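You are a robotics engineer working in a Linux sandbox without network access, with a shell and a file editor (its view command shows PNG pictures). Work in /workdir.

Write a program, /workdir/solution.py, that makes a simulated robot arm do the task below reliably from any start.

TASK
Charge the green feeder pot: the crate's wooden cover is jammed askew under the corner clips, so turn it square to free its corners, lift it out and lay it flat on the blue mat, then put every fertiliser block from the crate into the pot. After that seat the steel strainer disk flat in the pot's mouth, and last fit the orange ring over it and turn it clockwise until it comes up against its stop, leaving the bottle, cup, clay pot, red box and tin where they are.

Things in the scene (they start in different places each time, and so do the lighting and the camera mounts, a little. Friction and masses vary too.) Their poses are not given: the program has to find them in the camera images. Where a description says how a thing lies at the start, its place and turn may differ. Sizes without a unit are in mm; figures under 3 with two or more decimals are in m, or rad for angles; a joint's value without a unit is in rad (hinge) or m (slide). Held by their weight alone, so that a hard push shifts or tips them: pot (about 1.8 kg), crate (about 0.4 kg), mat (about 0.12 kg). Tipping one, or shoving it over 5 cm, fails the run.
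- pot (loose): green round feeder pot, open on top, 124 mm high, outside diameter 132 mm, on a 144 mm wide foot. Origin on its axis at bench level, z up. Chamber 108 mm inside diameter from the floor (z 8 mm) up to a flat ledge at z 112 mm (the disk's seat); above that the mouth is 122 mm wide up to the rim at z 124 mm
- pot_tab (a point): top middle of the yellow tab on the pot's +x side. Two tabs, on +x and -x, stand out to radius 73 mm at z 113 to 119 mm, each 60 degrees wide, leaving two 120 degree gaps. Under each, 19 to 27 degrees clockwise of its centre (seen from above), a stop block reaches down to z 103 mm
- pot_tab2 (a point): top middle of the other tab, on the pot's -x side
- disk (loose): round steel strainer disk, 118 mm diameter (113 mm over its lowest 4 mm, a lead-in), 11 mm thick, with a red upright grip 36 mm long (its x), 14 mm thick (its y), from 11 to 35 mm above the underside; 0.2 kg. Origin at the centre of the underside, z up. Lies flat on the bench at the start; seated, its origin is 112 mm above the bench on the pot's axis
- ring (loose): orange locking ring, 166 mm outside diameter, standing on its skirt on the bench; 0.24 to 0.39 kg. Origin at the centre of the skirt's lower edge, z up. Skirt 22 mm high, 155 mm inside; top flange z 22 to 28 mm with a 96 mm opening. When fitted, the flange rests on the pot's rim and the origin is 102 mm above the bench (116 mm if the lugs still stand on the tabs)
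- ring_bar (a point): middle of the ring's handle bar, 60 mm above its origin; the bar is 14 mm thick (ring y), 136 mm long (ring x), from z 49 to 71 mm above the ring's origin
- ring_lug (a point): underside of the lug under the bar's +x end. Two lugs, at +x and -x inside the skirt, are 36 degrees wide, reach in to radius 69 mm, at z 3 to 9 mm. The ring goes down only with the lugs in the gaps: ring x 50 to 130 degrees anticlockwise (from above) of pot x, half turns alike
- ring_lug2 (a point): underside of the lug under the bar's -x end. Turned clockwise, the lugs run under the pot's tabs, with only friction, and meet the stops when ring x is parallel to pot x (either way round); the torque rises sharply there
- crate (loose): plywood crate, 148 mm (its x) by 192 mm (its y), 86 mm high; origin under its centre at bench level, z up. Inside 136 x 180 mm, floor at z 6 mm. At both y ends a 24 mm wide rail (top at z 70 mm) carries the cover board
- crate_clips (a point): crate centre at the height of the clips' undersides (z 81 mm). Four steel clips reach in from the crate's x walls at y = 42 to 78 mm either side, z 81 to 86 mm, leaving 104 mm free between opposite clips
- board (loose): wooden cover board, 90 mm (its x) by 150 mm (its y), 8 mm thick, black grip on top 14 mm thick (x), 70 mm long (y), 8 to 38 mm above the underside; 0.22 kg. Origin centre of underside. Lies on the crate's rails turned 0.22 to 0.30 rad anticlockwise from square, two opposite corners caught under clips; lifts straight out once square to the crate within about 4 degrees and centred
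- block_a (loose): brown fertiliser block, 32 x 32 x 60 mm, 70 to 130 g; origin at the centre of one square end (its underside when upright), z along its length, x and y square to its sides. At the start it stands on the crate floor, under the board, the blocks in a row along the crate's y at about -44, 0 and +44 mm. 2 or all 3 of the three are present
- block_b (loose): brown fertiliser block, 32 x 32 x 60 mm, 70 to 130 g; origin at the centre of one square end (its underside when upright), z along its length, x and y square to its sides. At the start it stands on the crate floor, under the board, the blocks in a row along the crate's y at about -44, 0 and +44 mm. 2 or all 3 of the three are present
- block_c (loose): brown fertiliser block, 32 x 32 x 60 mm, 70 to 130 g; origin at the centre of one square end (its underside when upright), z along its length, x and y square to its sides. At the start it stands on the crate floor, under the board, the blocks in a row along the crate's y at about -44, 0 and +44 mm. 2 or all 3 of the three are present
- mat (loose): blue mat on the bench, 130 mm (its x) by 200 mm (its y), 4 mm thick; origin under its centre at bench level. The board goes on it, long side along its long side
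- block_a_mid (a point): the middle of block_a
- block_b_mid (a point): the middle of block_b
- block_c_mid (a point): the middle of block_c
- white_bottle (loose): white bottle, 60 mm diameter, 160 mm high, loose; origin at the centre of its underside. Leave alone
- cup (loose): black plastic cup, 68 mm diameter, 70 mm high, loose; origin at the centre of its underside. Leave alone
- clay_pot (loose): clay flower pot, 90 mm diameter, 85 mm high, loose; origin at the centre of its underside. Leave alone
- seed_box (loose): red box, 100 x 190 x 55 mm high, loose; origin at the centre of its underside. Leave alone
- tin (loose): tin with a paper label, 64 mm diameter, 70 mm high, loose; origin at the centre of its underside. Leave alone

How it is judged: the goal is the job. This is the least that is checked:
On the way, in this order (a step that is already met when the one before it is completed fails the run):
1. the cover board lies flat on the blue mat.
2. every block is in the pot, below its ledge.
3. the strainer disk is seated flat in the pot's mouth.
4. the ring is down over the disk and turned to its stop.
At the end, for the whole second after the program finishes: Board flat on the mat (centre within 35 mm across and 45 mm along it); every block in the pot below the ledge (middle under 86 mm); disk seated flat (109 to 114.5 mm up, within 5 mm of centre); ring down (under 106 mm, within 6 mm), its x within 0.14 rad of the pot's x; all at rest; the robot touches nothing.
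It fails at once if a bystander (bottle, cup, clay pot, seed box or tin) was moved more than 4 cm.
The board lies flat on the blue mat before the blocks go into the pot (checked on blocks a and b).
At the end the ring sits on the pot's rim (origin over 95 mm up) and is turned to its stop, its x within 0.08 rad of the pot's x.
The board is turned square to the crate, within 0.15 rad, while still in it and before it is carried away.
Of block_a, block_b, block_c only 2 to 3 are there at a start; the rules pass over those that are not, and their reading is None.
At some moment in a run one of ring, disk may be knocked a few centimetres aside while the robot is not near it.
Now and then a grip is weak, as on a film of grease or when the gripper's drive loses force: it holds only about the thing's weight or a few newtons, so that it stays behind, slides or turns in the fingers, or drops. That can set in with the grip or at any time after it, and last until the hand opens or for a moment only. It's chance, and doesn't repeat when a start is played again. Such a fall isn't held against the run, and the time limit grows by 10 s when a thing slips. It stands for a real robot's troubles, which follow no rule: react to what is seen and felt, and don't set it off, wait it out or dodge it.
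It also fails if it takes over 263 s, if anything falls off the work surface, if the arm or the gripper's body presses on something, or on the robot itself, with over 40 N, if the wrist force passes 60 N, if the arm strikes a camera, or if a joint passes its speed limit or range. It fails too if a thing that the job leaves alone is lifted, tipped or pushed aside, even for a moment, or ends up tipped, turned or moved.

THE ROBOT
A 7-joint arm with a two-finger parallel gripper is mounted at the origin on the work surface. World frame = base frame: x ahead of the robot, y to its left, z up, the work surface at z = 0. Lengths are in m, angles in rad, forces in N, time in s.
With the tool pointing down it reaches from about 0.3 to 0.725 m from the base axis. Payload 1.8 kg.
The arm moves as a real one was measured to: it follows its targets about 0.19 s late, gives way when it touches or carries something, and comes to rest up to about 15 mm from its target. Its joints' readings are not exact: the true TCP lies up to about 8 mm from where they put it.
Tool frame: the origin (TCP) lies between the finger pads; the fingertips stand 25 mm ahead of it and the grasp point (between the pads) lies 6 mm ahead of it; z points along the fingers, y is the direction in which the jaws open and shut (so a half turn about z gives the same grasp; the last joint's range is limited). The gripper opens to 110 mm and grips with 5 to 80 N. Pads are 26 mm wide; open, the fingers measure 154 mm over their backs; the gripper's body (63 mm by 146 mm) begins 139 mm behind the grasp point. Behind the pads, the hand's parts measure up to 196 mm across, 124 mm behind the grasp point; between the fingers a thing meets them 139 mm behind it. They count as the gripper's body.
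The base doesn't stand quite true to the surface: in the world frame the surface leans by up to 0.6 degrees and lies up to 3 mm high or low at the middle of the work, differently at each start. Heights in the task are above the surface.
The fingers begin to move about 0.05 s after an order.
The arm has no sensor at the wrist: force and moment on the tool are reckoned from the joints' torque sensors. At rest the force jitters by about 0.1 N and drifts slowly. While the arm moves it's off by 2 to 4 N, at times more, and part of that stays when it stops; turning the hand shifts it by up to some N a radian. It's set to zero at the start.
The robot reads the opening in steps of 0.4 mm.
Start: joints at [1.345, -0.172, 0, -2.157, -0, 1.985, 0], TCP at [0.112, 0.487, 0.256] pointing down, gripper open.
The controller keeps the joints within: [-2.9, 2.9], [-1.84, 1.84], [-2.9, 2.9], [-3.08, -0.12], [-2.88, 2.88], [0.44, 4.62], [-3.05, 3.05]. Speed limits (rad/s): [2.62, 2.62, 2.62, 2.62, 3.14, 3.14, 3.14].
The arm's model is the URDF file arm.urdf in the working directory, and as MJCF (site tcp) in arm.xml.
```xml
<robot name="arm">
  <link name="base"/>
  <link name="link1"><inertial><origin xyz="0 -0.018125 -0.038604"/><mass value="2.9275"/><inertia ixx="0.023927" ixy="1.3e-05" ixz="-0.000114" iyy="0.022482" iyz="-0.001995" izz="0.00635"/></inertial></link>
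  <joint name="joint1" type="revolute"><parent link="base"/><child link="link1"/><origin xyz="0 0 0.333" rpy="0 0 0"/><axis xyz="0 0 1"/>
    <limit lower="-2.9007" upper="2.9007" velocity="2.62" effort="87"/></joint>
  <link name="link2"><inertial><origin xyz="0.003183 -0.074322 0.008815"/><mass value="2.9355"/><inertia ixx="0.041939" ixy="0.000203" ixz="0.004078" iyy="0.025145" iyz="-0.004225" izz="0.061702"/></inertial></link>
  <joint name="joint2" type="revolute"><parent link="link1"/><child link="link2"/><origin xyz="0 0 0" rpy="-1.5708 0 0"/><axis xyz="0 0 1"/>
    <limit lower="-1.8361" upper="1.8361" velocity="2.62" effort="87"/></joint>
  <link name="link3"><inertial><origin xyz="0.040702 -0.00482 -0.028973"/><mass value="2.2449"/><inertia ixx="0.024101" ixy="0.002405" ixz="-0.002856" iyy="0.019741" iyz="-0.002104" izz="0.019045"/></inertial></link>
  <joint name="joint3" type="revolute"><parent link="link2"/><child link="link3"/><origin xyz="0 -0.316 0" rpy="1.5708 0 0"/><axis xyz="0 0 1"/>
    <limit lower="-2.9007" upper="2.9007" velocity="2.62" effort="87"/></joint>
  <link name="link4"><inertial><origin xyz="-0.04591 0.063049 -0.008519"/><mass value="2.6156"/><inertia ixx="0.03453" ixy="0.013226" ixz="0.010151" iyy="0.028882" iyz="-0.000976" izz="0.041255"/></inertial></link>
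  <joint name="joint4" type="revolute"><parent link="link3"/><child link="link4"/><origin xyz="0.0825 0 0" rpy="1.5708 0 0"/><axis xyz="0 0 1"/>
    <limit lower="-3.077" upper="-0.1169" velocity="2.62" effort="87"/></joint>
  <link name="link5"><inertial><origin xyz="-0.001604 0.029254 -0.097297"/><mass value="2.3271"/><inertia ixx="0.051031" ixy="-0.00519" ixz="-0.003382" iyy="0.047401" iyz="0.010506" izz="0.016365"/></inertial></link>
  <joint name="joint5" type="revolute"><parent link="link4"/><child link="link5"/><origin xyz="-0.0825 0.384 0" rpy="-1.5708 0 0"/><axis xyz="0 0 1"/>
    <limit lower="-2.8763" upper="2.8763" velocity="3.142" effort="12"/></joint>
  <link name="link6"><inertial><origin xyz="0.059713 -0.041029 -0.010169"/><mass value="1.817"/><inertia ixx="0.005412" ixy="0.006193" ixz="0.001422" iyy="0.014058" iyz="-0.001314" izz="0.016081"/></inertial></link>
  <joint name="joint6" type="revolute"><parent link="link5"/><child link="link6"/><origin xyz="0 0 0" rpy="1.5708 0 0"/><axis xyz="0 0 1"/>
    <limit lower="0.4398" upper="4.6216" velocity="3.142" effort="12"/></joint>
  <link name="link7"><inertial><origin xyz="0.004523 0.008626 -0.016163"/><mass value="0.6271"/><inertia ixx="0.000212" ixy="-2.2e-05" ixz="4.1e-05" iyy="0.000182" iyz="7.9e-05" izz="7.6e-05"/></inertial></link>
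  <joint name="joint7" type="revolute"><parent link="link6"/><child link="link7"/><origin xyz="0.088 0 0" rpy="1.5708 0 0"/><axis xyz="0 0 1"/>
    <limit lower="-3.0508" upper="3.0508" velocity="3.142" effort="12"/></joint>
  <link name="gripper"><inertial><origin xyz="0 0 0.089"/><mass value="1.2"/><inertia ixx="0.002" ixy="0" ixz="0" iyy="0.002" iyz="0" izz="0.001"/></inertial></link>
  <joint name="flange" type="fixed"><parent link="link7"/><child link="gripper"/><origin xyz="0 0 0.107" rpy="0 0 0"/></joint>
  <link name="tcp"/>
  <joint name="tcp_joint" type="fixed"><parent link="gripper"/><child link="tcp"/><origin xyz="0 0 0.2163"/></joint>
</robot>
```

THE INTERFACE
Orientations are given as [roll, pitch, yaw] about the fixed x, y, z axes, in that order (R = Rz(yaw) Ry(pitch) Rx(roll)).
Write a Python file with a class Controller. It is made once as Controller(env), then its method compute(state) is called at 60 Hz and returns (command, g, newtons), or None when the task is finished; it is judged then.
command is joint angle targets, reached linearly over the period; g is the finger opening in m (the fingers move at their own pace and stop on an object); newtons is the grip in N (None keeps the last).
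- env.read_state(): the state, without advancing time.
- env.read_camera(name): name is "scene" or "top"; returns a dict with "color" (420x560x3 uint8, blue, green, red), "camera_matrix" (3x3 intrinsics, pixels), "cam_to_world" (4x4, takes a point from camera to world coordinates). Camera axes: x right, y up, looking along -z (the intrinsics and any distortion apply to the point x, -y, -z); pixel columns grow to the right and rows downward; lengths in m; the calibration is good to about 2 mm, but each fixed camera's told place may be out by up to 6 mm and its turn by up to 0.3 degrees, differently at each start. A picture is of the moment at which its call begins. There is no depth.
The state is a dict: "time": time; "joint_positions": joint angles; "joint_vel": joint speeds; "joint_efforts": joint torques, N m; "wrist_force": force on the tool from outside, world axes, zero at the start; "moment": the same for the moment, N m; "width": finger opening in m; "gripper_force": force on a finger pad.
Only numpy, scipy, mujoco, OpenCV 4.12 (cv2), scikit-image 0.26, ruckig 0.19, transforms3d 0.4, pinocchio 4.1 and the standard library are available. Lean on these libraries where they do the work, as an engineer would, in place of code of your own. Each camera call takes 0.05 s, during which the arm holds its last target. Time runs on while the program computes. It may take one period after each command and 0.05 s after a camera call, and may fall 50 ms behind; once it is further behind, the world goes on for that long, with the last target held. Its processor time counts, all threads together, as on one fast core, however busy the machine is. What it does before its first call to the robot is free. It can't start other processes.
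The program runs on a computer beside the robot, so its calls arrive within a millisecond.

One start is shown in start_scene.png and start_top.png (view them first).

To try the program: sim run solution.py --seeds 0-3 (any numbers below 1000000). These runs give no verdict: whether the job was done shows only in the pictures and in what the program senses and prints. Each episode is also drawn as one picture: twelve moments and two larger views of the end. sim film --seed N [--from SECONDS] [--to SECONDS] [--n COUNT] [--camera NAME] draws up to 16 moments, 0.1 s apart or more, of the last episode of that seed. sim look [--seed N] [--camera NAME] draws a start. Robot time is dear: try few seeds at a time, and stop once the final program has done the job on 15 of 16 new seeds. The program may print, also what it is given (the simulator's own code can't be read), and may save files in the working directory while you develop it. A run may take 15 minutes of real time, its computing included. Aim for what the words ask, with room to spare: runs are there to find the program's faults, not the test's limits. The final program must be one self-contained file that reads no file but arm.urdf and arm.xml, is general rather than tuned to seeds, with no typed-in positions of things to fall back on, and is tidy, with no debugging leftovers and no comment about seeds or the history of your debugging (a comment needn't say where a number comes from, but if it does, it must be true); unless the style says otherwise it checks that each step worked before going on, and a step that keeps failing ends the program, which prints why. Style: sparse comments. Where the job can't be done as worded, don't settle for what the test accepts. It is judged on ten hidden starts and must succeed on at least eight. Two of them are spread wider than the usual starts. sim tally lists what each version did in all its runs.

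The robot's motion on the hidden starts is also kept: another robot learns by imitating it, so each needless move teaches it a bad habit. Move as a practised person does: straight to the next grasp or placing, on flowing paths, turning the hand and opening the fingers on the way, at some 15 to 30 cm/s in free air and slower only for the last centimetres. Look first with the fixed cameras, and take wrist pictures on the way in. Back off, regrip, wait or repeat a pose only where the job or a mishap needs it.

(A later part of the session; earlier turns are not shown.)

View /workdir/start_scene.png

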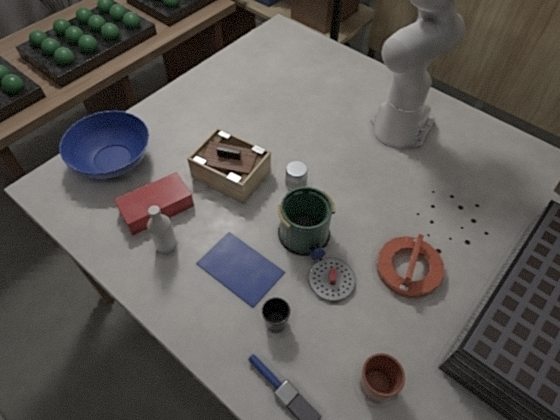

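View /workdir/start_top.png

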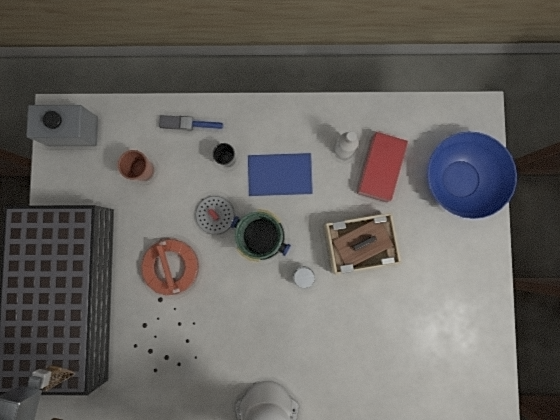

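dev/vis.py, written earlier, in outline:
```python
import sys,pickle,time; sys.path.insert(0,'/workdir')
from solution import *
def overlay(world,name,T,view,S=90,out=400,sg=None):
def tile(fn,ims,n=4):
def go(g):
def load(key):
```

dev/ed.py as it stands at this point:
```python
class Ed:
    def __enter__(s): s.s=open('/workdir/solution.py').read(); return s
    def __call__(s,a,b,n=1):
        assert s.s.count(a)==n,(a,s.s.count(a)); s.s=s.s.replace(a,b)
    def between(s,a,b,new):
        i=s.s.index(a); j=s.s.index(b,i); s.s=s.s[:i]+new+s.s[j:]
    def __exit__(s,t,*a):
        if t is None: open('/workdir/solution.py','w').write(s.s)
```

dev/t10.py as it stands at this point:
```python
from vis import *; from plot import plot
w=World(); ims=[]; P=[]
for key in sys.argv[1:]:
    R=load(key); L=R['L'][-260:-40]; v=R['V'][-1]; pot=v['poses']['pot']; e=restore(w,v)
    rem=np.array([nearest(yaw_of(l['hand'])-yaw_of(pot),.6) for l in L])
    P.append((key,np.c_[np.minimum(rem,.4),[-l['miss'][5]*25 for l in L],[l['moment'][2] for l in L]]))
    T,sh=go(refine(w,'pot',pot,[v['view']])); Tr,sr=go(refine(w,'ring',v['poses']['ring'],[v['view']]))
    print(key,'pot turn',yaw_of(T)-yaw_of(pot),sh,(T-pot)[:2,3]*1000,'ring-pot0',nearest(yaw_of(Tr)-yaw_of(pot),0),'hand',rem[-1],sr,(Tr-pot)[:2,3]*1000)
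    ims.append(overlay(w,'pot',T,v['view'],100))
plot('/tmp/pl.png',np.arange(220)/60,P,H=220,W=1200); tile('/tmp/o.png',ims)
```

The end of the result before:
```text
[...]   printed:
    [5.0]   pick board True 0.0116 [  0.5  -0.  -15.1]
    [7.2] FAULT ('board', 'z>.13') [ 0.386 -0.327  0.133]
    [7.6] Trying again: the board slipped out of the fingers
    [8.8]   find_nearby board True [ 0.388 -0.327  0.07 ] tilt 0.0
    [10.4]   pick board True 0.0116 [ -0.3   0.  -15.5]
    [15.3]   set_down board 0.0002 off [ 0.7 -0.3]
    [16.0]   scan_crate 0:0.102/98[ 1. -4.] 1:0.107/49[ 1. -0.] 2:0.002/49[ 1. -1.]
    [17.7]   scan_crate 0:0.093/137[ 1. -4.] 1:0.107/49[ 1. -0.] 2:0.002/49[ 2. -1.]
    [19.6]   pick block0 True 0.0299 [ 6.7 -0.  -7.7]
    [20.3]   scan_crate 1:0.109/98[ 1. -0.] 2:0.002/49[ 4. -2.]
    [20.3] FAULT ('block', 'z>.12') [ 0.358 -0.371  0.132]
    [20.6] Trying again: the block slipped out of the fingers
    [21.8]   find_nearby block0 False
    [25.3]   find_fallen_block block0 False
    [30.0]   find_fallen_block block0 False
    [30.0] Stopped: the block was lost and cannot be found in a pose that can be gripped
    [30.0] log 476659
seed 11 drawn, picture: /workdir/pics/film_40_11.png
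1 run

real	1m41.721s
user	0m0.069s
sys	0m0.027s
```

```bash
cd /workdir && cat > dev/zm.py <<'E'
from vis import *
R=load(sys.argv[1]); t0,t1=float(sys.argv[2]),float(sys.argv[3]); n=sys.argv[4]; Sz=int(sys.argv[5]) if len(sys.argv)>5 else 130; ims=[]
for v in R['V']:
    if t0<=v['state']['time']<=t1:
        V=v['view']; T=R['poses'][n] if n in R['poses'] else pose(*eval(n)); c=V.project(T[:3,3]+Z*.05)[0]
        im=cv2.resize(cv2.convertScaleAbs(cv2.getRectSubPix(V.raw,(Sz,Sz),tuple(map(float,c))),alpha=1.4),(520,520),interpolation=cv2.INTER_CUBIC); cv2.putText(im,f"{v['cam']} {V.state['time']:.1f}",(3,14),0,.5,(0,0,255)); ims.append(im)
tile('/tmp/o.png',ims[:9],3)
E
python dev/zm.py 476659 15 31 crate
```

View /tmp/o.png

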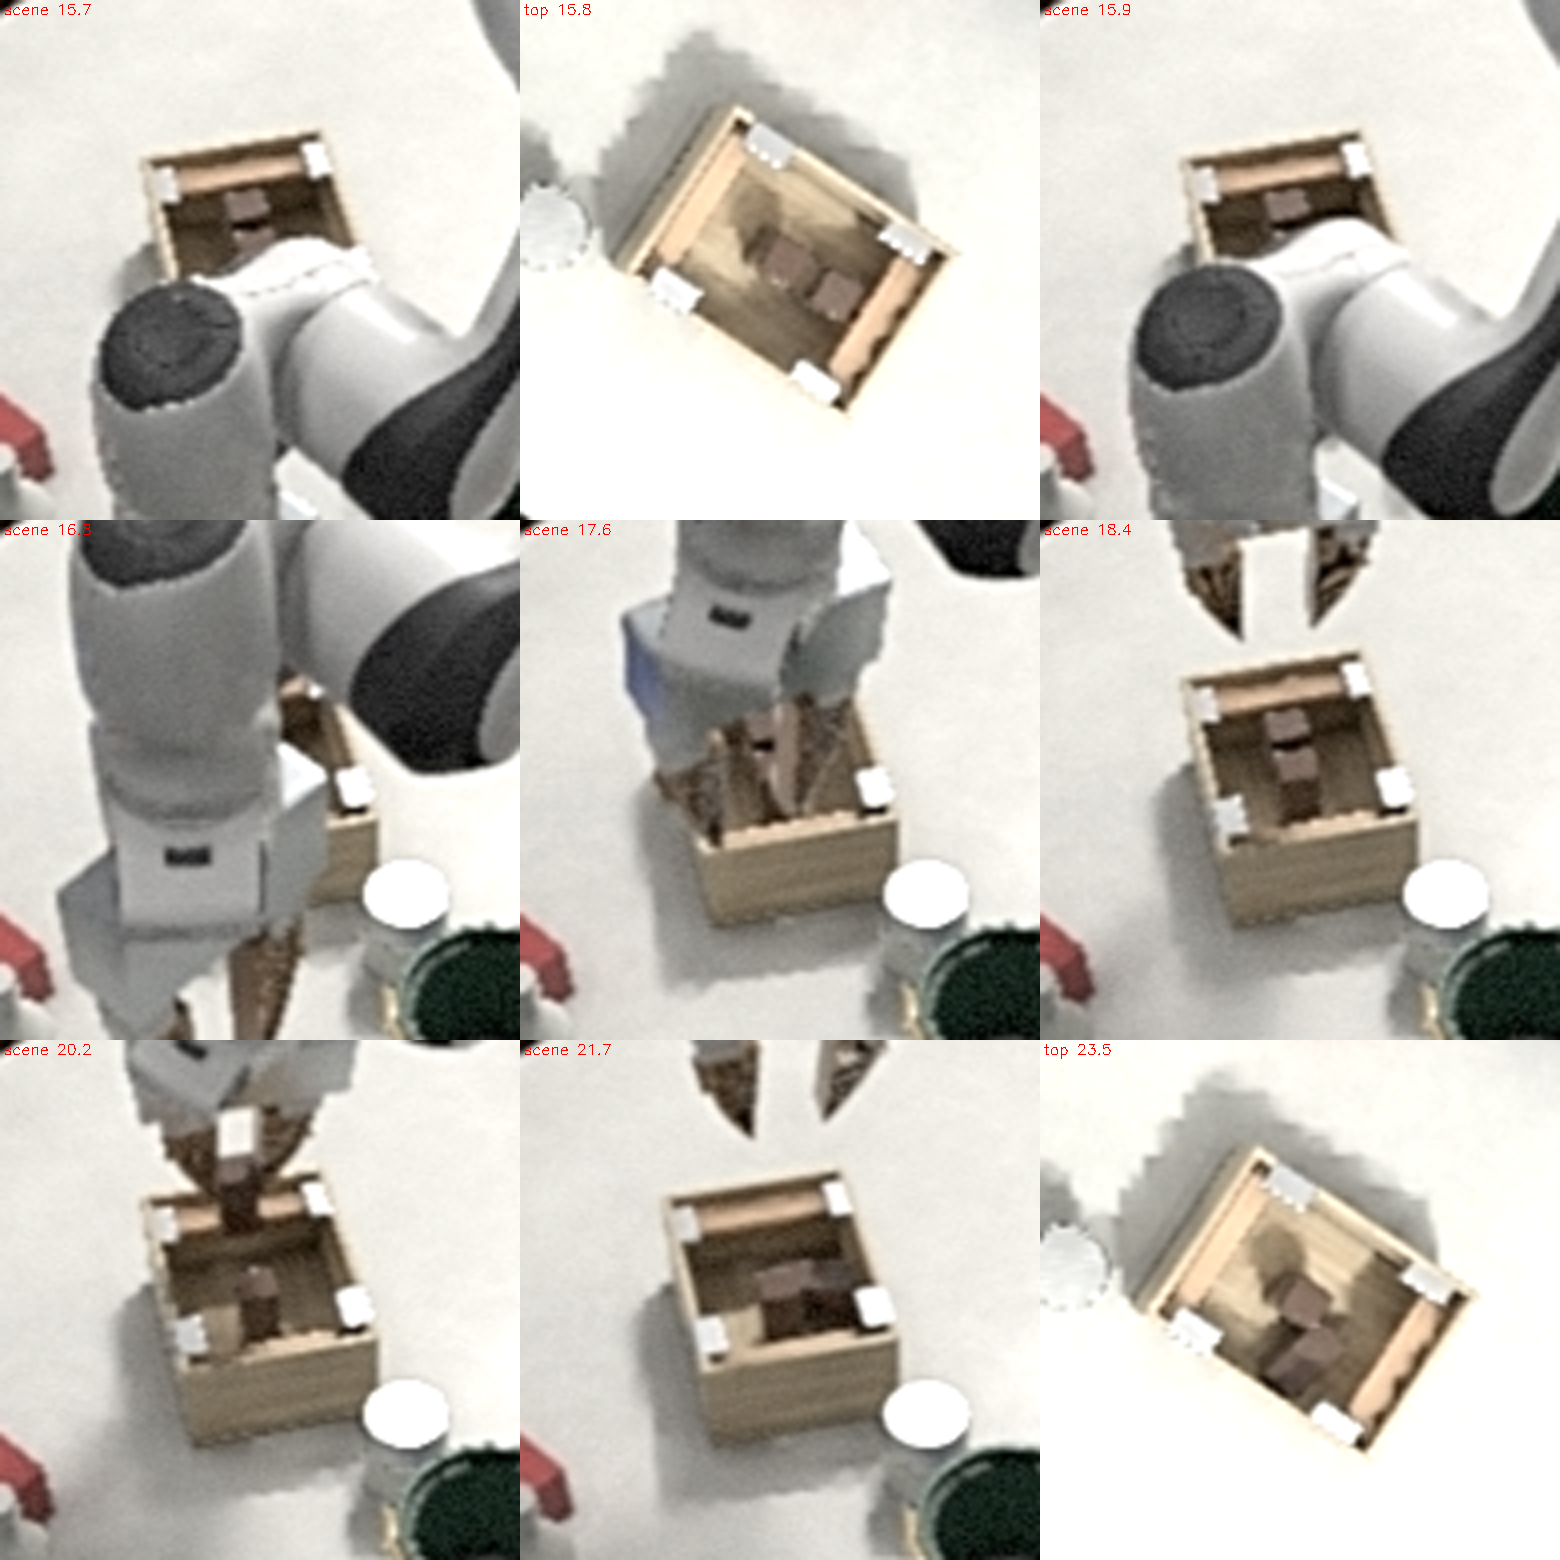

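```bash
cd /workdir && cat > dev/fb.py <<'E'
from vis import *
R=load(sys.argv[1]); t=float(sys.argv[2]); V=[v for v in R['V'] if t<=v['state']['time']<=t+.4][:2]; print([v['cam'] for v in V])
w=World(); e=restore(w,V[1]); views=[v['view'] for v in V]; top=views[0]; name=sys.argv[3]; w.forget(name)
print({k:v[:3,3] for k,v in w.poses.items()}); P=patches(w,top,'block',14); print(np.array(P))
c=w.poses['crate']; ims=[]
for vw in views:
    u=vw.project(c[:3,3]+Z*.04)[0]; g=np.stack(np.meshgrid(np.linspace(-50,50,500)+u[0],np.linspace(-50,50,500)+u[1]),-1)
    ims.append(cv2.convertScaleAbs(cv2.remap(vw.raw,g.astype(np.float32),None,cv2.INTER_CUBIC),alpha=1.5)); ims.append(np.dstack([np.uint8(block_coloured(w,vw,g)*255)]*3)); ims.append(np.dstack([np.uint8(np.clip(128+(vw.hue(g)-wood_hue(w,vw))*1000,0,255))]*3))
for place in P:
    spot=pose(*place); floor=max(-w.rays(spot[:3,3]+Z*15*MM,spot[None,:3,3])[1][0],0.)
    if apart(spot,c)>.12: continue
    for trials in (spun(pose(*place, floor + 30 * MM), np.pi / 4, np.pi / 12),spun(pose(*place, floor + 16 * MM, 0, np.pi / 2), np.pi / 2, np.pi / 12)):
        sc,T=go(search(w,name,trials,views,grid(21*MM,3*MM))); T,sh=go(refine(w,name,T,views,FLAT/3)); print(place,floor,sc,sh,block_cover(w,name,T,views),np.linalg.solve(c,T)[:3,3]*1000)
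        ims+= [overlay(w,name,T,vw,60,500) for vw in views]; w.forget(name)
tile('/tmp/o.png',ims[:12],3)
E
python dev/fb.py 476659 23.4 block0
```

View /tmp/o.png

```text
['top', 'scene']
{'pot': array([ 0.471, -0.017,  0.   ]), 'mat': array([ 0.705, -0.033, -0.   ]), 'ring': array([ 0.397,  0.36 , -0.   ]), 'disk': array([0.606, 0.298, 0.   ]), 'crate': array([ 0.385, -0.326, -0.   ]), 'board': array([ 0.705, -0.033,  0.004]), 'block1': array([ 0.386, -0.327,  0.036])}
[[ 0.402  0.508]
 [ 0.338 -0.332]
 [ 0.378 -0.336]
 [ 0.37   0.38 ]
 [ 0.718 -0.012]
 [ 0.71  -0.052]
 [ 0.674  0.368]
 [ 0.714  0.4  ]
 [ 0.43   0.368]]
[ 0.338 -0.332] 0.005999999007626362 0.4839188534280528 0.5476190476190477 0.5445544554455446 [-51.84 -23.68  36.  ]
[ 0.338 -0.332] 0.005999999007626362 0.4620240171190719 0.42696629213483145 0.8316831683168316 [-49.366 -21.274  22.   ]
[ 0.378 -0.336] 0.005999999008769909 0.45780070011432356 0.8202247191011236 0.0 [-0.017 -0.209 36.   ]
[ 0.378 -0.336] 0.005999999008769909 0.49579106677662244 0.611764705882353 0.6470588235294118 [ -2.344 -12.601  22.   ]
```

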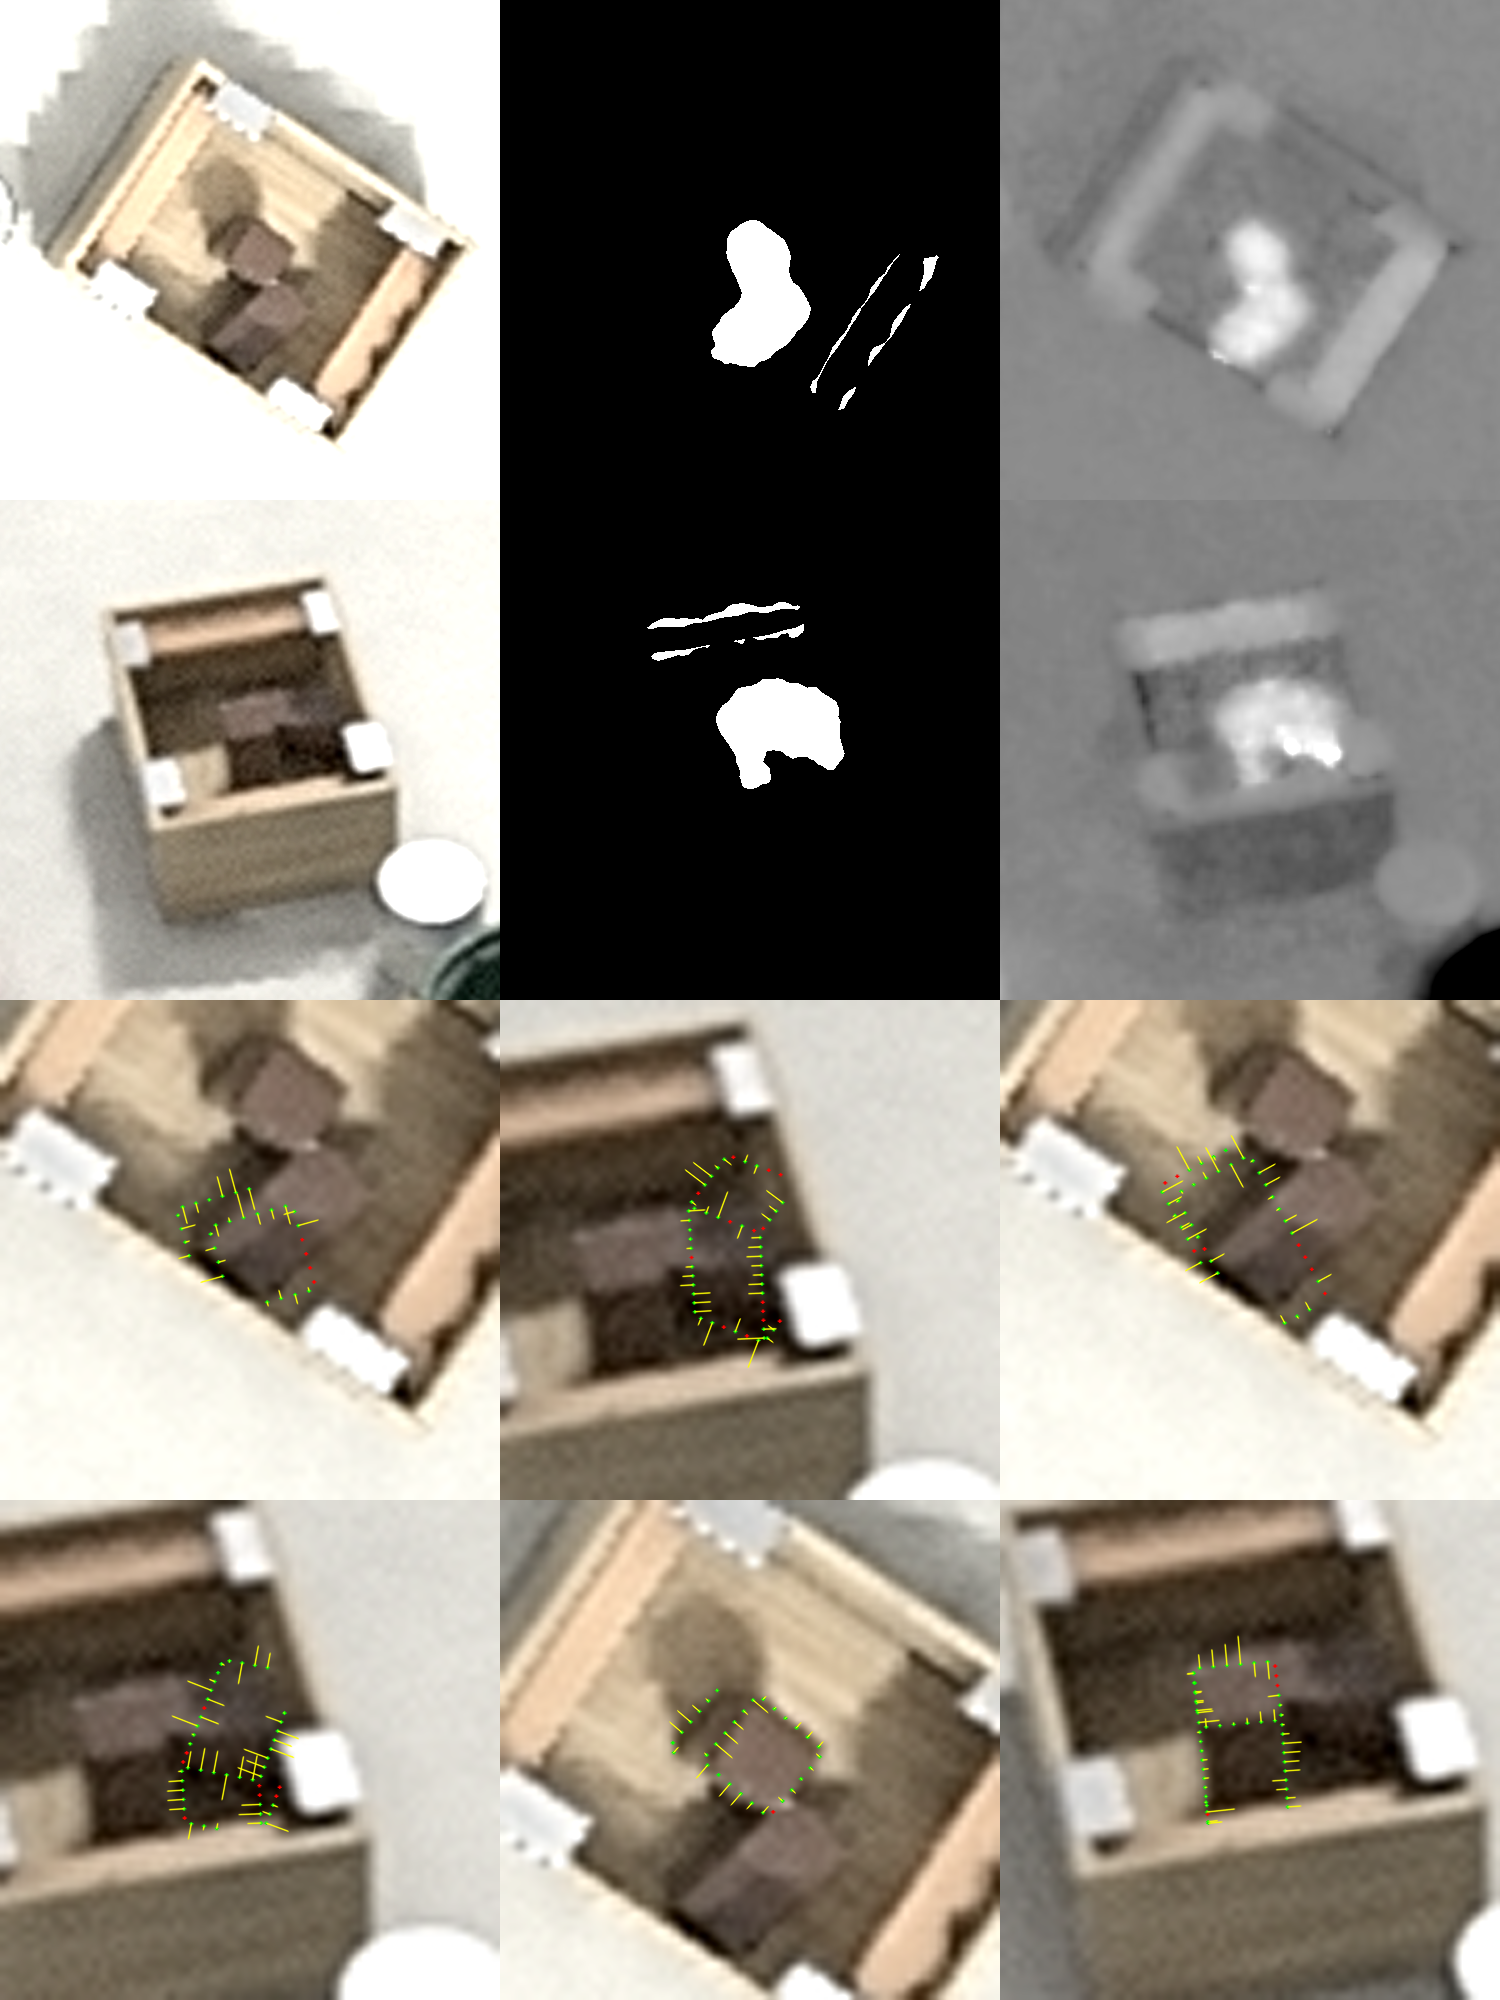

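```bash
cd /workdir && python - <<'E'
import sys; sys.path.insert(0,'dev')
from ed import Ed
with Ed() as r:
    r('''class Slot:''','''def block_evidence(world, view, spot):
    """A square of pixels around a spot: 1 where an unknown block shows, -1 where none does, 0 where it is hidden."""
    corner = np.round(view.project(spot)[0]) - 40
    uv = corner + np.stack(np.meshgrid(np.arange(80.), np.arange(80.)), -1)
    rays = np.dstack([uv, np.ones((80, 80))]).reshape(-1, 3) @ np.linalg.inv(view.matrix).T
    part, beyond = world.rays(view.eye, view.eye + unit(rays) * np.linalg.norm(spot - view.eye))
    hidden, known = (beyond < -25 * MM).reshape(80, 80), (part == 'block').reshape(80, 80)
    return corner, np.float32(np.where(block_coloured(world, view, uv), ~known, -1.0) * ~hidden)


def fit_block(world, views, spot):
    """Best score and pose for a block standing or lying near a spot on the ground, going by its silhouette."""
    corners, shifts = np.array(list(product((-16, 16), (-16, 16), (-30, 30)))) * MM, grid(30 * MM, 2 * MM)
    evidence = [block_evidence(world, view, spot + Z * 25 * MM) for view in views]
    best = 0.0, None
    for T in (spun(pose(*spot + Z * 30 * MM), np.pi / 4, np.pi / 16)
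              + spun(pose(*spot + Z * 16 * MM, pitch=np.pi / 2), np.pi / 2, np.pi / 16)):
        scores = np.zeros(len(shifts))
        for view, (corner, image), weight in zip(views, evidence, (.7, .3)):
            outline = view.project(transform(T, corners))[0] - view.project(T[:3, 3])[0] + 24
            core = cv2.fillConvexPoly(np.zeros((49, 49)), cv2.convexHull(np.int32(outline * 16)), 1, shift=4)
            rim = cv2.dilate(core, np.ones((7, 7))) - core
            match = cv2.filter2D(image, -1, (core / core.sum() - rim / rim.sum()) / 2)
            uv = np.float32(view.project(T[:3, 3] + shifts)[0] - corner)
            scores += weight * cv2.remap(match, uv[None], None, cv2.INTER_LINEAR)[0]
        if scores.max() > best[0]:
            best = scores.max(), pose(*shifts[scores.argmax()]) @ T
        yield BUSY
    return best


class Slot:''')
    r('''    def sample(self, channel, uv):''','''    @property
    def matrix(self):
        return self.K @ (self.T[:3, :3] * (1, -1, -1)).T

    def sample(self, channel, uv):''')
    r("        M = self.K @ (self.T[:3, :3] * (1, -1, -1)).T\n","        M = self.matrix\n")
E
cat > dev/fb.py <<'E'
from vis import *
ims=[]
for a in sys.argv[1:]:
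  key,t,name=a.split(','); t=float(t)
  R=load(key); i=[i for i,v in enumerate(R['V']) if t<=v['state']['time'] and v['cam']=='top'][0]; V=R['V'][i:i+2]
  w=World(); e=restore(w,V[1]); views=[v['view'] for v in V]; top=views[0]; w.forget(name); res=[]; t0=time.process_time()
  for place in patches(w,top,'block',14):
    spot=pose(*place); floor=max(-w.rays(spot[:3,3]+Z*15*MM,spot[None,:3,3])[1][0],0.)
    sc,T=go(fit_block(w,views,np.r_[place,floor]))
    if T is not None:
        T2,sh=go(refine(w,name,T,views,FLAT/5)); res.append((sc,sh,block_cover(w,name,T,views),apart(T,T2)*1000,T)); w.forget(name)
  res.sort(key=lambda r:-r[0]); print(a,round(time.process_time()-t0,2))
  for r in res[:5]: print('  ',np.array(r[:4]),r[4][:3,3],round(tilt_of(r[4]),1))
  for r in res[:2]: ims+= [overlay(w,name,r[4],vw,70,400) for vw in views]; w.forget(name)
tile('/tmp/o.png',ims[:16],4)
E
python dev/fb.py 476659,23.4,block0 476659,27,block0 475057,29,block0  475057,42,block0
```

View /tmp/o.png

```text
476659,23.4,block0 1.64
   [0.609 0.619 0.968 2.827] [ 0.34  -0.336  0.022] 1.6
   [0.536 0.455 0.515 2.574] [ 0.71  -0.024  0.028] 1.6
   [0.536 0.662 0.962 1.482] [ 0.348 -0.34   0.022] 1.6
   [0.534 0.455 0.515 2.574] [ 0.71  -0.024  0.028] 1.6
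   [0.391 0.585 0.676 2.204] [0.382 0.38  0.016] 1.6
476659,27,block0 2.19
   [0.57  0.638 0.967 4.003] [ 0.342 -0.338  0.022] 1.6
   [0.555 0.504 0.515 0.967] [ 0.71  -0.026  0.028] 1.6
   [0.549 0.528 0.545 2.307] [ 0.71  -0.024  0.028] 1.6
   [0.39  0.455 0.892 0.671] [ 0.356 -0.34   0.022] 1.6
   [0.369 0.381 0.406 1.298] [0.402 0.52  0.016] 1.6
475057,29,block0 1.48
   [0.535 0.366 0.505 0.683] [ 0.676 -0.02   0.03 ] 0.0
   [0.467 0.341 0.663 7.111] [ 0.676 -0.108  0.028] 1.6
   [0.458 0.341 0.663 7.111] [ 0.676 -0.108  0.028] 1.6
   [0.423 0.413 0.634 1.502] [ 0.7   -0.154  0.028] 1.6
   [0.242 0.621 0.    2.38 ] [ 0.522 -0.266  0.022] 1.6
475057,42,block0 1.1
   [0.449 0.244 0.891 1.393] [ 0.714 -0.168  0.028] 1.6
   [0.429 0.35  0.881 0.879] [ 0.716 -0.164  0.028] 1.6
   [0.351 0.411 0.802 0.753] [ 0.71  -0.122  0.028] 1.6
   [0.26  0.324 0.    0.926] [ 0.594 -0.408  0.022] 1.6
   [0.256 0.478 0.941 0.835] [ 0.7   -0.118  0.042] 0.0
```

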